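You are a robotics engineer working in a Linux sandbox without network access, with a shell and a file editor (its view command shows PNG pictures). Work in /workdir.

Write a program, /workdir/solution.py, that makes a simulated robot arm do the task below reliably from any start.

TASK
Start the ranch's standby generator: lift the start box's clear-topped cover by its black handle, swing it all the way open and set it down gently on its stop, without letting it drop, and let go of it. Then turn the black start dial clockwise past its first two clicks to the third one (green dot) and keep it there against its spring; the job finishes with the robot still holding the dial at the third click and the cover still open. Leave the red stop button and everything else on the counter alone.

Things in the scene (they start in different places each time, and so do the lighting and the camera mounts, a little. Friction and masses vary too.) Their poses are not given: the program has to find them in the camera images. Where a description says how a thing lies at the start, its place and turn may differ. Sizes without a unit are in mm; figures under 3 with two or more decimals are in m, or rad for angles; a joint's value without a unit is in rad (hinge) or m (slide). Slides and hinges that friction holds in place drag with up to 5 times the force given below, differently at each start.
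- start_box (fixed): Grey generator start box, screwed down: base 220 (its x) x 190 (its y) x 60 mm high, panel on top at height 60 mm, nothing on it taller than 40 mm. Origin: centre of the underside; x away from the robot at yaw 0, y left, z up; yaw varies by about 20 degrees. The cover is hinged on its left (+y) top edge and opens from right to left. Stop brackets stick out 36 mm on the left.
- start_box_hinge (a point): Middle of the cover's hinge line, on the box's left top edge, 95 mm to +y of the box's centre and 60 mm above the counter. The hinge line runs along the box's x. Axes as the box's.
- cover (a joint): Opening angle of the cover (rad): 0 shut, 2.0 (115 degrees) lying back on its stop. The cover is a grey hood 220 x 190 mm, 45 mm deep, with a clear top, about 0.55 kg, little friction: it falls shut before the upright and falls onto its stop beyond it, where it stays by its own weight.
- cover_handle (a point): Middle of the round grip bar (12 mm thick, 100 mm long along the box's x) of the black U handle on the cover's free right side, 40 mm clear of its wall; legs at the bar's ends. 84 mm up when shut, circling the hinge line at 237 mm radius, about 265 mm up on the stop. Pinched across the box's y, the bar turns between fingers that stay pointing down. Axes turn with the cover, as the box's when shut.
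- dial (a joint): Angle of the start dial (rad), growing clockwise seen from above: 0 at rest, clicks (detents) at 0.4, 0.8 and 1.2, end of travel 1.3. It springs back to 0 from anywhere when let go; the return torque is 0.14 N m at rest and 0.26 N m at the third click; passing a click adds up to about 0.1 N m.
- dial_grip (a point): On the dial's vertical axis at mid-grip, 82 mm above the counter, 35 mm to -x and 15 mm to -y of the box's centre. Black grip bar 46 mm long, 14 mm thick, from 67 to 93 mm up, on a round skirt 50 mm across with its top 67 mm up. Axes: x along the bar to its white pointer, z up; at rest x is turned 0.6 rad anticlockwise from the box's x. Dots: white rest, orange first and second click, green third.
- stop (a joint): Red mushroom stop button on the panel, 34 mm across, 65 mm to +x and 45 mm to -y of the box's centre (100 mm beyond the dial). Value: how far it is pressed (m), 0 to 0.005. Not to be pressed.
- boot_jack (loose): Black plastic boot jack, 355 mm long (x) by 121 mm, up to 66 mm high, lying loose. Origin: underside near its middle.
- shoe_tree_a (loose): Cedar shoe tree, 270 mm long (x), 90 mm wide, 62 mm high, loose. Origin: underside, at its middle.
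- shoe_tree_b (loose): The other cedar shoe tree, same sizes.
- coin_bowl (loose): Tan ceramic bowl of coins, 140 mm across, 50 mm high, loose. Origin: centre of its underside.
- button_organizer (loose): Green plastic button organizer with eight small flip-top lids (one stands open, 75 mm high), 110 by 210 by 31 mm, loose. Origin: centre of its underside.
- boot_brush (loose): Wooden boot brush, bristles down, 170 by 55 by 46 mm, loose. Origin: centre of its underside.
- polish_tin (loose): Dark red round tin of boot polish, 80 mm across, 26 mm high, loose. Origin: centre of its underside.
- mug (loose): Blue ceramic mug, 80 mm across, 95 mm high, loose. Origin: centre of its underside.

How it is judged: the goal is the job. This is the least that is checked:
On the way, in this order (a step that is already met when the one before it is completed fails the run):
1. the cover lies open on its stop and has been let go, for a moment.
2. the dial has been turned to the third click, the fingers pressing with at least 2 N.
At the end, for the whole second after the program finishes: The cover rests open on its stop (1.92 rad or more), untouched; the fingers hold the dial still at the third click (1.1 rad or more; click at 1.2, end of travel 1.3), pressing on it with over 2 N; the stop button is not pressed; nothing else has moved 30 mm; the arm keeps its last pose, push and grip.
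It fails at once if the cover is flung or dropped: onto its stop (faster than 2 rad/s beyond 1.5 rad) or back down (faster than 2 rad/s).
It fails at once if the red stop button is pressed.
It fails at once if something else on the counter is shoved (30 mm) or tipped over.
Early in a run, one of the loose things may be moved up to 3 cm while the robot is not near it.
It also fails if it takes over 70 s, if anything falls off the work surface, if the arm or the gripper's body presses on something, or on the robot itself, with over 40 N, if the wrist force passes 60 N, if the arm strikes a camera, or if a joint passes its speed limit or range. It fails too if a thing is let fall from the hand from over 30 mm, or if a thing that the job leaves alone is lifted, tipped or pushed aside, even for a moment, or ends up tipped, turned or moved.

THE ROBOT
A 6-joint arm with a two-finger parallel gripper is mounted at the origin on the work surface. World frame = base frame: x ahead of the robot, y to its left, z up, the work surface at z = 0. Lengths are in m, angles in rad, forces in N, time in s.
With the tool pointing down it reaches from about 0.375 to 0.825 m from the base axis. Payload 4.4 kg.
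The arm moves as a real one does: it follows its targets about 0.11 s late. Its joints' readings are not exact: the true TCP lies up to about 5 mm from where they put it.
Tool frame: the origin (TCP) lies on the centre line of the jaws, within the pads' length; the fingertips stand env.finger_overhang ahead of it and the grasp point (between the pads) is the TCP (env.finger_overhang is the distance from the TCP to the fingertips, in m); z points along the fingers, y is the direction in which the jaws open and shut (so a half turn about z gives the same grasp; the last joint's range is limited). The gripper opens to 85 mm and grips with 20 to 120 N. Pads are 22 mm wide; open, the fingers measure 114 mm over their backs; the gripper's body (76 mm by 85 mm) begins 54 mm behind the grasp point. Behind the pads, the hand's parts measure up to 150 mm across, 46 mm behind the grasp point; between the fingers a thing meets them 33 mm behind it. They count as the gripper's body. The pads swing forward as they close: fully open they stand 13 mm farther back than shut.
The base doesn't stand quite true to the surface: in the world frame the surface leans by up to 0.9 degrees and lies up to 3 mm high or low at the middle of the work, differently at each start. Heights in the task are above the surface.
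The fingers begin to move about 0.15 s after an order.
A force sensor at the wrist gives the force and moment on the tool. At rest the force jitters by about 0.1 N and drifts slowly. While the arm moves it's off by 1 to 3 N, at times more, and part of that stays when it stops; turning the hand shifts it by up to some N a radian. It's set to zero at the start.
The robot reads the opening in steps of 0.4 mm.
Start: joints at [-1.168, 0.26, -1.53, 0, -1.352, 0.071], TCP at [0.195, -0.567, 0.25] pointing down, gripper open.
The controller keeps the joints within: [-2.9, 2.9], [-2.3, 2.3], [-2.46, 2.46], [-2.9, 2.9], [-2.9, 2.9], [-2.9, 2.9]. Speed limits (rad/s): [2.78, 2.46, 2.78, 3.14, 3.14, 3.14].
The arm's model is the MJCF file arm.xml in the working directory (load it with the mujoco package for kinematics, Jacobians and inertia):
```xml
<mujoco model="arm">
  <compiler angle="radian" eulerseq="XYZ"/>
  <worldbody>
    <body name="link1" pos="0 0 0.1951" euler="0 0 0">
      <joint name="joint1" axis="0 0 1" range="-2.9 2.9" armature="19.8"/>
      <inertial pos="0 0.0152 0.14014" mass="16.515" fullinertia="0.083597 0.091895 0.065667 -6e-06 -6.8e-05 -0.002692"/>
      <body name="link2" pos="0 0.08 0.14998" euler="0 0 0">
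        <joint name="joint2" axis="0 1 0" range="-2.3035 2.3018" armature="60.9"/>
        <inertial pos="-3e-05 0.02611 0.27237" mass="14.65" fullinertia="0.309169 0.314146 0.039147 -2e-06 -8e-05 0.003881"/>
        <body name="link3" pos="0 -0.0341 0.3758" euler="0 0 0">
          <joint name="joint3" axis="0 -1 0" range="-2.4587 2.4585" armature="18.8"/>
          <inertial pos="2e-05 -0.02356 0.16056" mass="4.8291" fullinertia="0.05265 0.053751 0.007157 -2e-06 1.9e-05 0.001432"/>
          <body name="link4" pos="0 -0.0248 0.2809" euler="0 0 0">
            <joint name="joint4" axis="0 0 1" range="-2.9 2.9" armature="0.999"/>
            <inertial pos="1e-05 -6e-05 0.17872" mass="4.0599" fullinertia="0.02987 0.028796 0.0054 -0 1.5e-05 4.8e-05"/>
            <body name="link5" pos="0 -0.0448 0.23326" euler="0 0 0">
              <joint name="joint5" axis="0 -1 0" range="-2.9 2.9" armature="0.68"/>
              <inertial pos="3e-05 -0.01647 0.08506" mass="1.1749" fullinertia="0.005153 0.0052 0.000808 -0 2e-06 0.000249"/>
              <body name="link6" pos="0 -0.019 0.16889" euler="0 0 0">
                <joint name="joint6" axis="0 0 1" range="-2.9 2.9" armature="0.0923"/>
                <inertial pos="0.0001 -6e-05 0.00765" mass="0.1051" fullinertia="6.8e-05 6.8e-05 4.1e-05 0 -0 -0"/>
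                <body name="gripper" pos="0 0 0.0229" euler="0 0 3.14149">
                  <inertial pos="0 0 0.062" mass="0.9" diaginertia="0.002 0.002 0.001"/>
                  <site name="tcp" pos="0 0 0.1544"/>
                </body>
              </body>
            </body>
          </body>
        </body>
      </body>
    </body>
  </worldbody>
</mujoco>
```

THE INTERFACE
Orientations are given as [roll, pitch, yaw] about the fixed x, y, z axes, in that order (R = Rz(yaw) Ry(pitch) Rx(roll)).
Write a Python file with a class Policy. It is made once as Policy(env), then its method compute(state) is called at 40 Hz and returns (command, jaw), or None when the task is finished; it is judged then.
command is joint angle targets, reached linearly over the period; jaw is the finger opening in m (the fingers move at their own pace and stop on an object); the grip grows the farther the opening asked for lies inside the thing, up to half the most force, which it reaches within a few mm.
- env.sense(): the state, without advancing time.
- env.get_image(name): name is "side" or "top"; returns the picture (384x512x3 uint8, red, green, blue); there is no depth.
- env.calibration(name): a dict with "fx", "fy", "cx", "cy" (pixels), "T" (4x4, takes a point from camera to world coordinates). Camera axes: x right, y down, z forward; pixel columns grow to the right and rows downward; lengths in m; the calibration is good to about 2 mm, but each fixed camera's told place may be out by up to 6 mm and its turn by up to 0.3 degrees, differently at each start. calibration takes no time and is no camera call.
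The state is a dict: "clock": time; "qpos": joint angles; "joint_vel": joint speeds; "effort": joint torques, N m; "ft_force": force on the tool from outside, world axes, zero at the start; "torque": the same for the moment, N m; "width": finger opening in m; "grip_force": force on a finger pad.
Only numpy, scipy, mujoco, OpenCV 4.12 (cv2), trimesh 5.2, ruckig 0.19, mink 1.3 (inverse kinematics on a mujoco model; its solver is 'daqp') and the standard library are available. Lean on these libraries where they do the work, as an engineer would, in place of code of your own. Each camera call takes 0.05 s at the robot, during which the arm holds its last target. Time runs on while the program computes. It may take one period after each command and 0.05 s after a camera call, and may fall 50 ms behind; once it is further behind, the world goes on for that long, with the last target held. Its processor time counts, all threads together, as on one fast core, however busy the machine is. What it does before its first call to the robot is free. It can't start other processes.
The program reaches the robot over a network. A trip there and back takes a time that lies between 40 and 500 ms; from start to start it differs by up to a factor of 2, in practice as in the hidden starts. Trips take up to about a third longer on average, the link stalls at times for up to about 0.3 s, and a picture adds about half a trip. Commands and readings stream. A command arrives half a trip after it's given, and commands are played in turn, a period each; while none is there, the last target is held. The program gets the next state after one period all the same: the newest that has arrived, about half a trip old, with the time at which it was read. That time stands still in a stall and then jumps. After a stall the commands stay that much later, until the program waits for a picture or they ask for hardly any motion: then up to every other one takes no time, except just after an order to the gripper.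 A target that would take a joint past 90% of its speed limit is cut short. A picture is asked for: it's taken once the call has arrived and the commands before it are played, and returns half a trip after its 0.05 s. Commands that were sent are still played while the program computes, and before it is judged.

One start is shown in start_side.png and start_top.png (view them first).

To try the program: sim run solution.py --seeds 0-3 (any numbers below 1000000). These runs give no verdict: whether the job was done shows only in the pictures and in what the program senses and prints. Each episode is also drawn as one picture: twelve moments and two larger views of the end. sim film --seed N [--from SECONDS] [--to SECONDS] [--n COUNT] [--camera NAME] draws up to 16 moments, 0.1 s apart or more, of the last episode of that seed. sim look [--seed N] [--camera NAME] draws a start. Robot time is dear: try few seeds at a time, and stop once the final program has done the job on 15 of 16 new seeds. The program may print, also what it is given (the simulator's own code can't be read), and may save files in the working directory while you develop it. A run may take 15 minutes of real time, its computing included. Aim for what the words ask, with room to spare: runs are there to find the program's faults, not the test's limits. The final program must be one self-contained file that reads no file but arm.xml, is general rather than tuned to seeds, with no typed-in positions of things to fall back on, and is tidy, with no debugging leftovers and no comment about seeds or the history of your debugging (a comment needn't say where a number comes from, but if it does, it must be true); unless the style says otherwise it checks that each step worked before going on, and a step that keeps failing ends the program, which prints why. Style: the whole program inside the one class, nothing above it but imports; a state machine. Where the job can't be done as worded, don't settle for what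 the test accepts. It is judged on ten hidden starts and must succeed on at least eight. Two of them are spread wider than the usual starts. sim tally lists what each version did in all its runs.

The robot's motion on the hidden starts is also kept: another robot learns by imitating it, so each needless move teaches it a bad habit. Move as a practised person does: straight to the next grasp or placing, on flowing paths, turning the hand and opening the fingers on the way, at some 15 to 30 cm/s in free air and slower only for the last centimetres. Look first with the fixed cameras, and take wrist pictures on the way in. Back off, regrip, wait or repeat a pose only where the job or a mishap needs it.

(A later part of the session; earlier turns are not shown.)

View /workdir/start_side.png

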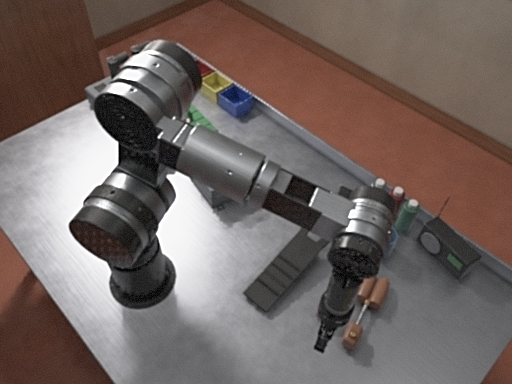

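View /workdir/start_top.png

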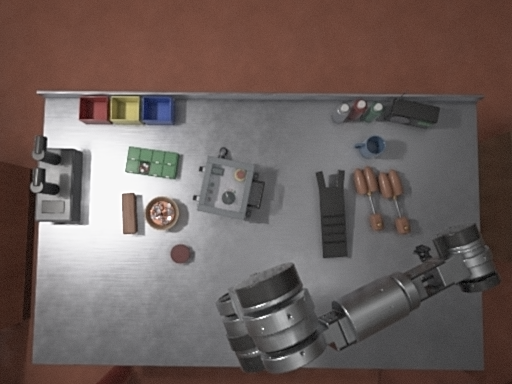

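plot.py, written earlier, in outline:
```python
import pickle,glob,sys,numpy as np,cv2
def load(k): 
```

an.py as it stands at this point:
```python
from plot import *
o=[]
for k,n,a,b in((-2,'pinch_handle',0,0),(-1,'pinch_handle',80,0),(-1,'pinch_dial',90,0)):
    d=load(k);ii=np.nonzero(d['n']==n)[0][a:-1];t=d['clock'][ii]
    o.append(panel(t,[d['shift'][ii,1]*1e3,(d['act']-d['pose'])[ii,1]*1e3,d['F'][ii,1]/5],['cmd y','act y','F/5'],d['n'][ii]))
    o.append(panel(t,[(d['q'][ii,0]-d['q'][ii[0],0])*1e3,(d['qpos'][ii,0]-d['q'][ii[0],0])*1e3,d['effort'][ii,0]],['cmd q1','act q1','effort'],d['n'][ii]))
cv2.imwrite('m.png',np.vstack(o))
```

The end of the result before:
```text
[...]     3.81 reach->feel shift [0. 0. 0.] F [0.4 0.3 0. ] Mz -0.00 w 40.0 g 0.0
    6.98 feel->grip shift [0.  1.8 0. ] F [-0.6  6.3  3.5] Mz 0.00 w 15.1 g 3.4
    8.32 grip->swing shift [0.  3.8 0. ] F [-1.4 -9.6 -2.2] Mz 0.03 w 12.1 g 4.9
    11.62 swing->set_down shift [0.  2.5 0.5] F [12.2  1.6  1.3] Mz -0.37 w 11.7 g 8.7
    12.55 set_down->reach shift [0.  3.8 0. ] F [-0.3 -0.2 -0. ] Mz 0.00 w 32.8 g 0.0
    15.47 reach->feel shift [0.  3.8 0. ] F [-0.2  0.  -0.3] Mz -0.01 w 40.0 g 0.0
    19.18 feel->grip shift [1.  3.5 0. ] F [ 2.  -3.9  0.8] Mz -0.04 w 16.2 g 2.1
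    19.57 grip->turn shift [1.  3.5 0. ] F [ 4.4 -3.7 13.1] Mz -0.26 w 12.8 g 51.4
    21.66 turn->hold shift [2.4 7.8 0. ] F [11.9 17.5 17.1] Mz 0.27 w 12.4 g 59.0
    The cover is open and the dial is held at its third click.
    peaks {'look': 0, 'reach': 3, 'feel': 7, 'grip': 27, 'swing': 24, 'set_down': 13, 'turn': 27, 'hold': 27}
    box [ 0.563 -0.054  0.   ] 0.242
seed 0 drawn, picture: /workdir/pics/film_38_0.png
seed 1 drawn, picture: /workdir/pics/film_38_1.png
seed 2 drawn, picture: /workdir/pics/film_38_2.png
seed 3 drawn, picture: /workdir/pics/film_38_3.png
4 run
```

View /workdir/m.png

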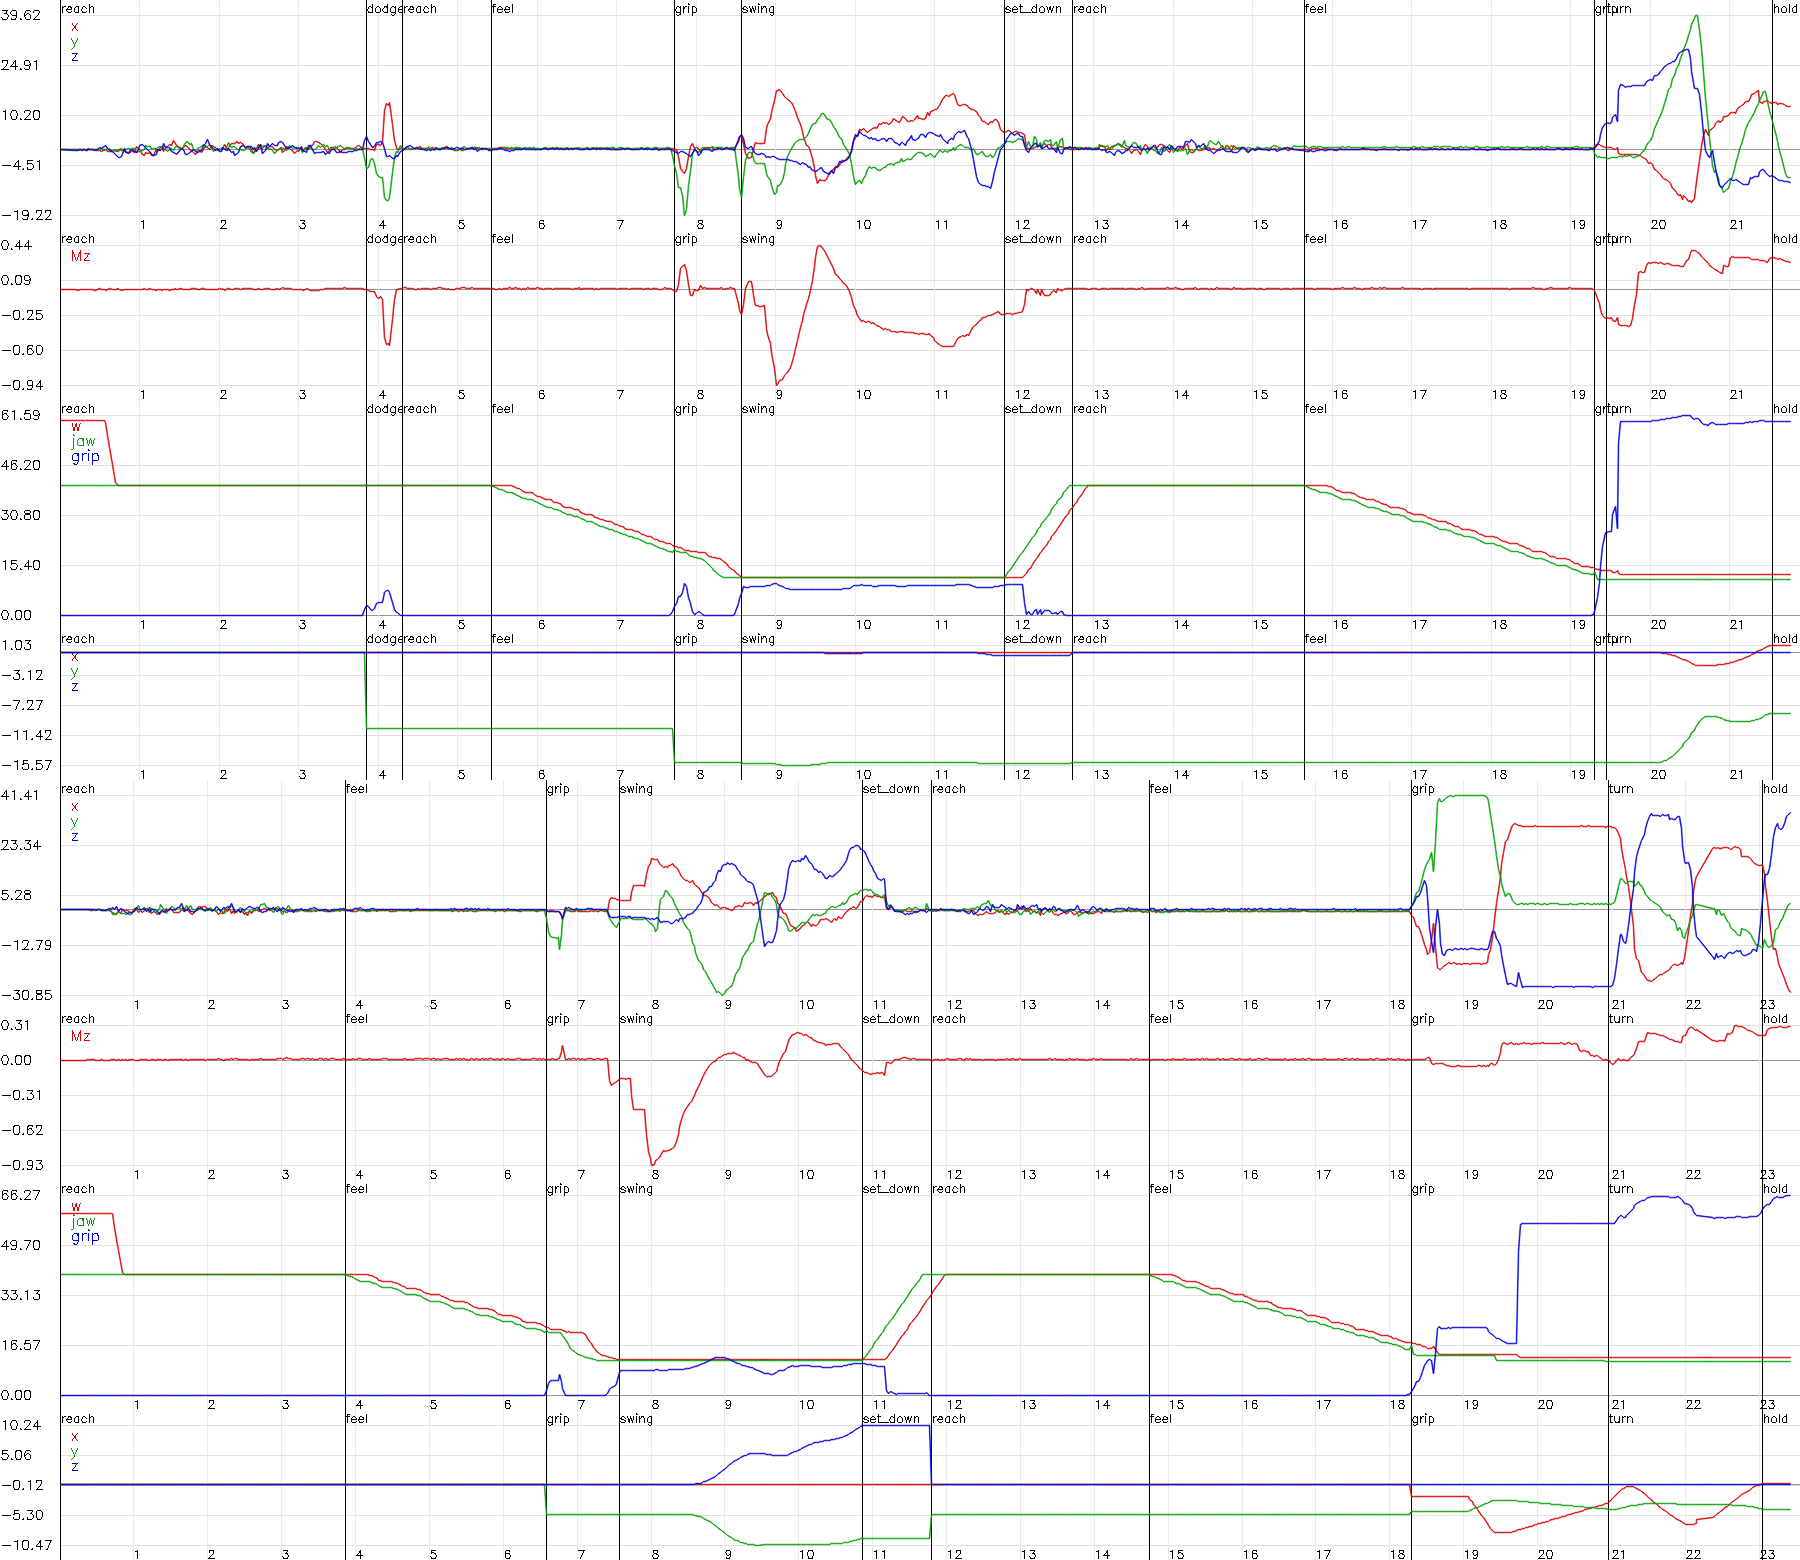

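```bash
cd /workdir; cat > an.py <<'E'
from plot import *
from scipy.spatial.transform import Rotation as Ro
np.set_printoptions(suppress=True,linewidth=220)
o=[]
for k in map(int,sys.argv[1:]):
    d=load(k);n=d['n'];ii=np.nonzero((n=='swing')|(n=='set_down'))[0];a=d['act'][ii];s0=d['shift'][ii[0]]
    r=a[:,:3]-s0-[0,.095,.06];ang=np.arctan2(r[:,2],-r[:,1])-.1
    rad=np.hypot(r[:,1],r[:,2])-.2372
    P=d['pose'][ii,:3]+d['shift'][ii]-s0-[0,.095,.06];ca=np.arctan2(P[:,2],-P[:,1])-.1
    cr=np.interp(ang,ca,np.hypot(P[:,1],P[:,2])-.2372)
    t=d['clock'][ii];F=d['F'][ii];Fr=(F[:,1]*r[:,1]+F[:,2]*r[:,2])/.237
    o.append(np.hstack([panel(t,[rad*1e3,cr*1e3,r[:,0]*1e3,ang*3],['act radial','cmd radial','x','ang*3'],n[ii],W=900),panel(t,[Fr,F[:,0],d['grip_force'][ii]],['Frad','Fx','grip'],n[ii],W=900)]))
    ii=np.nonzero(n=='turn')[0];ii=np.arange(ii[0]-60,len(n));t=d['clock'][ii];a=d['act'][ii]
    c=(a[:,:3]-[-.035,-.015,.096]-s0)*1e3;N=np.c_[-np.sin(a[:,3]),np.cos(a[:,3])];F=d['F'][ii];Fn=(F[:,:2]*N).sum(1)
    m=(n[ii]=='turn')|(n[ii]=='hold')
    sol=np.linalg.lstsq(np.c_[N,-Fn][m],(c[:,:2]*N).sum(1)[m],rcond=None)
    print(k,'handle y',s0[1].round(4),'dial centre rel, compliance',sol[0].round(3),np.sqrt(sol[1]/m.sum()).round(2),'start',c[60].round(1))
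    o.append(np.hstack([panel(t,[*c.T,a[:,3]*5],'xyza',n[ii],W=900),panel(t,[Fn,F[:,0]*N[:,1]-F[:,1]*N[:,0],F[:,2],d['M'][ii,2]*100],['Fn','Fa','Fz','Mz'],n[ii],W=900)]))
cv2.imwrite('m.png',np.vstack(o))
E
python an.py -4 -3 -2 -1
```

View /workdir/m.png

```text
-4 handle y 0.0038 dial centre rel, compliance [ 0.737 -0.387  0.021] [0.02] start [ 0.1 -0.7 -0.6]
-3 handle y -0.0078 dial centre rel, compliance [-5.79   1.791  0.018] [0.04] start [-6.9  0.6  0.2]
-2 handle y -0.0153 dial centre rel, compliance [1.829 1.38  0.02 ] [0.02] start [-0.2 -0.  -0.4]
-1 handle y -0.0053 dial centre rel, compliance [-2.815  0.365  0.017] [0.02] start [-2.5  0.9  1.6]
```

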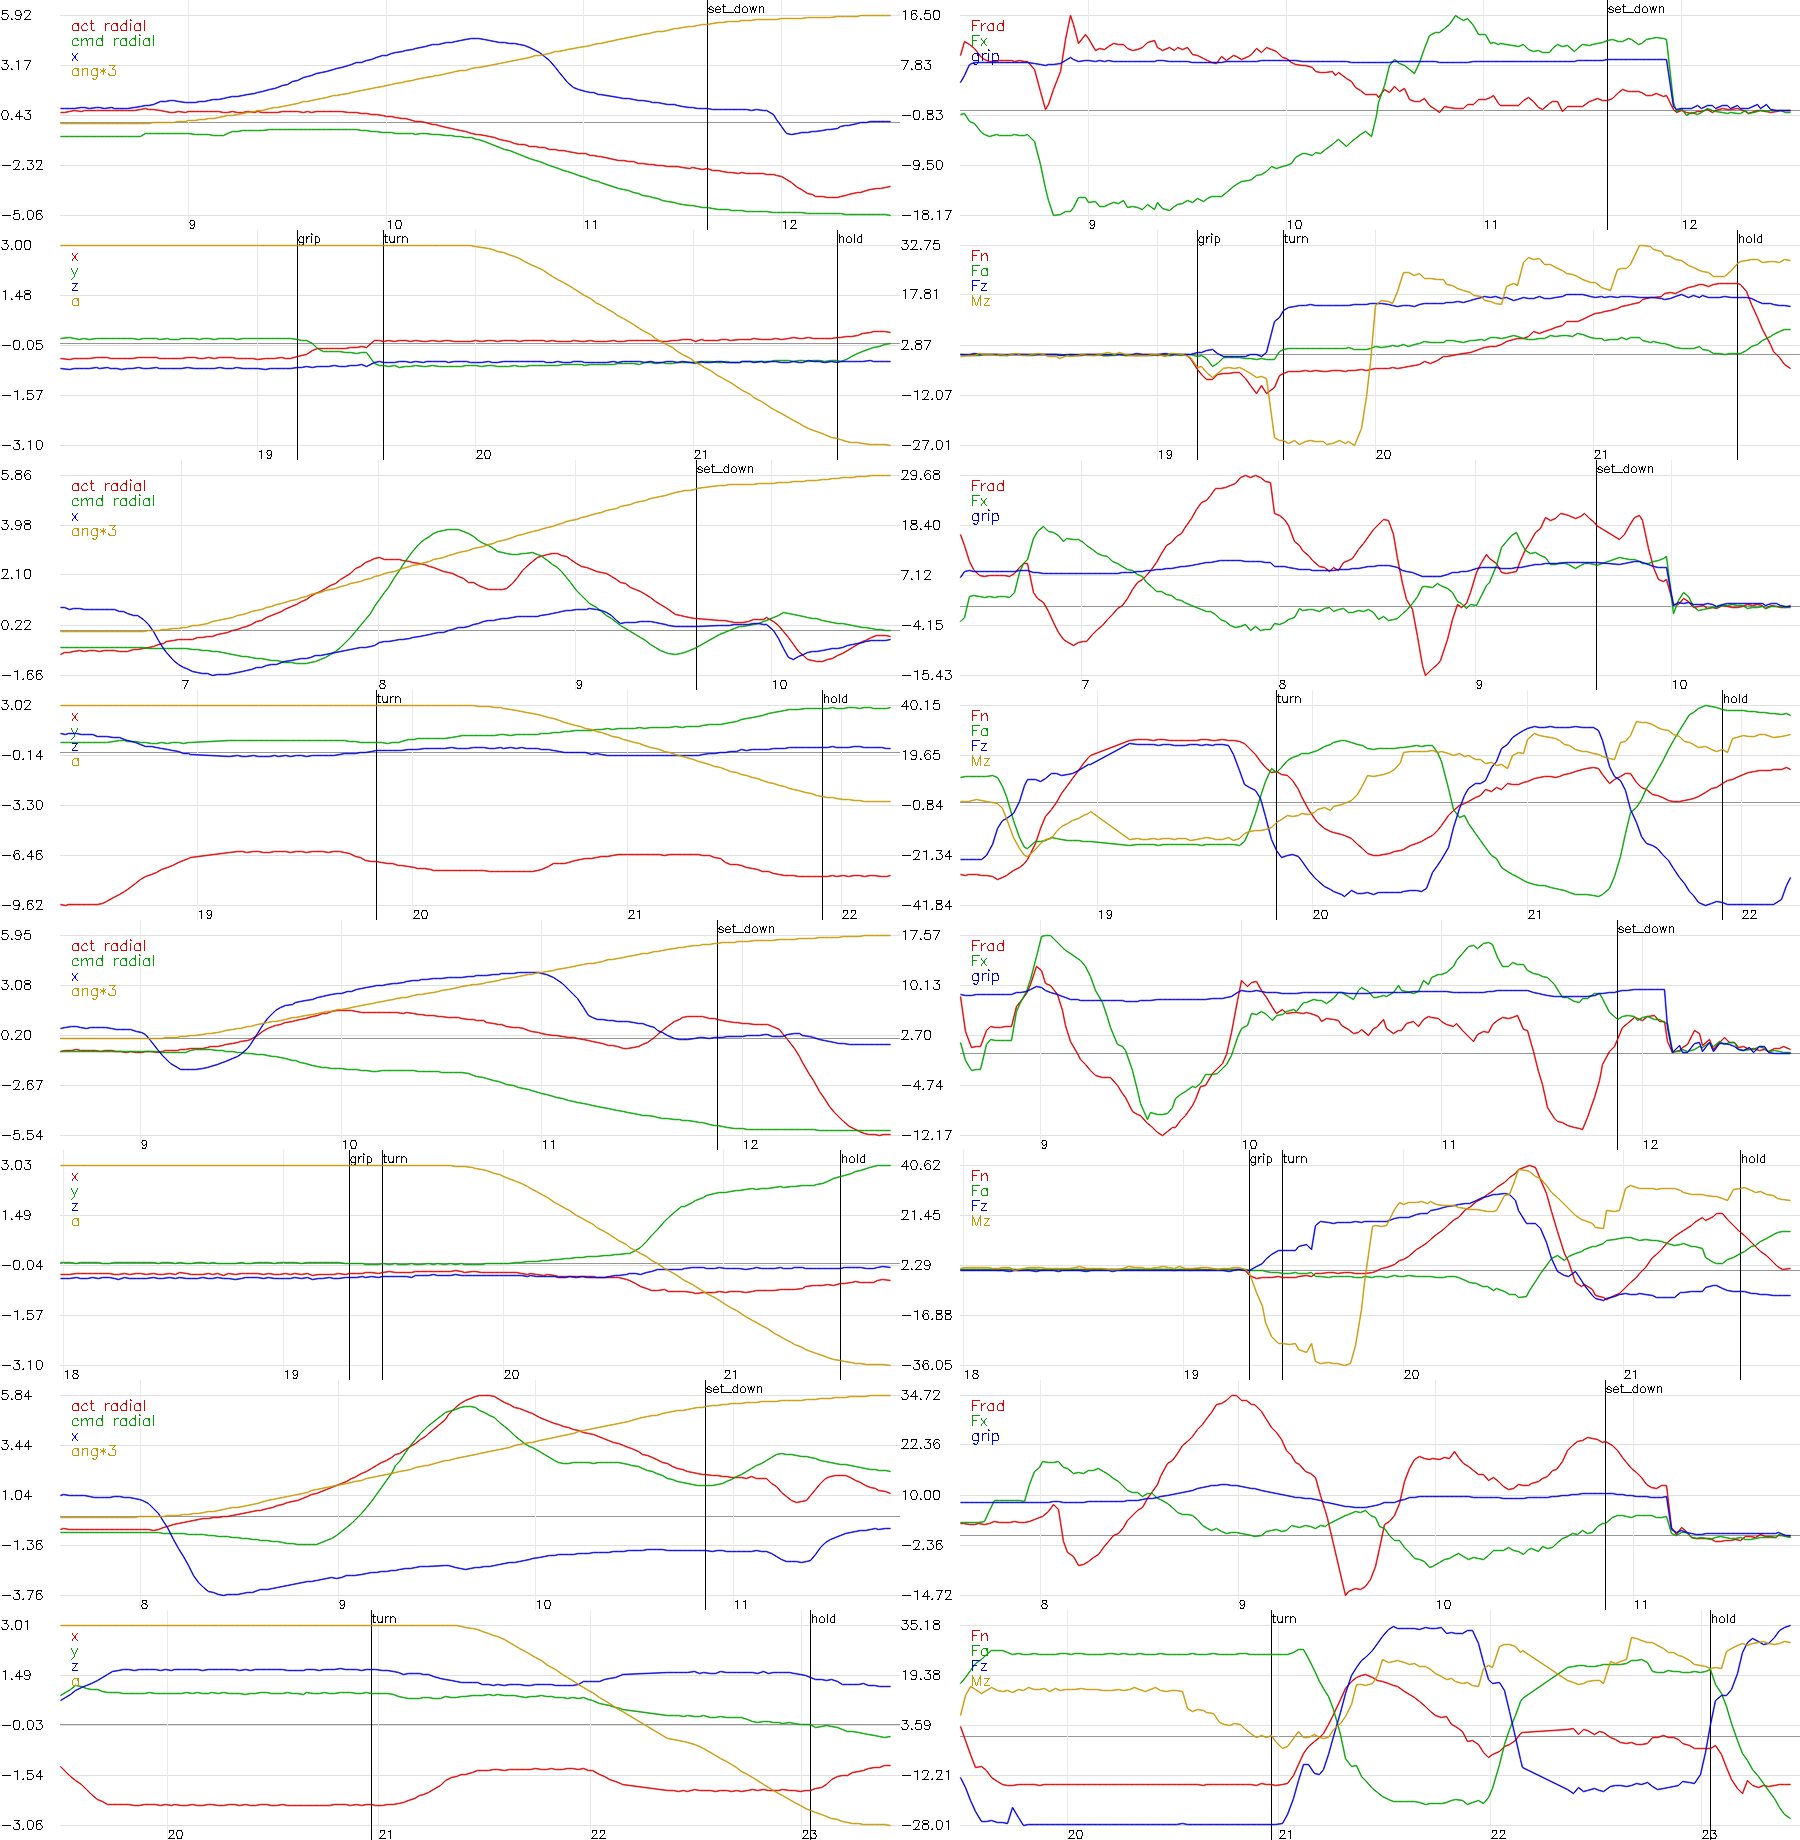

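```bash
cd /workdir; cat > id.py <<'E'
from plot import *
import mujoco
np.set_printoptions(suppress=True,linewidth=220)
m=mujoco.MjModel.from_xml_path('arm.xml');D=mujoco.MjData(m);o=[]
for k in map(int,sys.argv[1:]):
    d=load(k);t=d['clock'];G=[]
    for q in d['qpos']:
        D.qpos[:]=q;mujoco.mj_forward(m,D);G.append(D.qfrc_bias.copy())
    tau=d['effort']-G
    ii=np.nonzero(d['n']=='feel')[0][-1];ii=np.arange(ii-150,len(t))
    e=(d['q'][ii-5]-d['qpos'][ii])*1e3;t=t[ii]
    for j in range(5):
        o.append(np.hstack([panel(t,[(d['q'][ii,j]-d['qpos'][ii[60],j]).clip(-.015,.015)*1e3,(d['qpos'][ii,j]-d['qpos'][ii[60],j]).clip(-.015,.015)*1e3],['cmd','act'],d['n'][ii],W=900,H=170),panel(t,[tau[ii,j]],['tau%d'%(j+1)],d['n'][ii],W=900,H=170)]))
cv2.imwrite('m.png',np.vstack(o))
E
python id.py -3 -2
```

View /workdir/m.png

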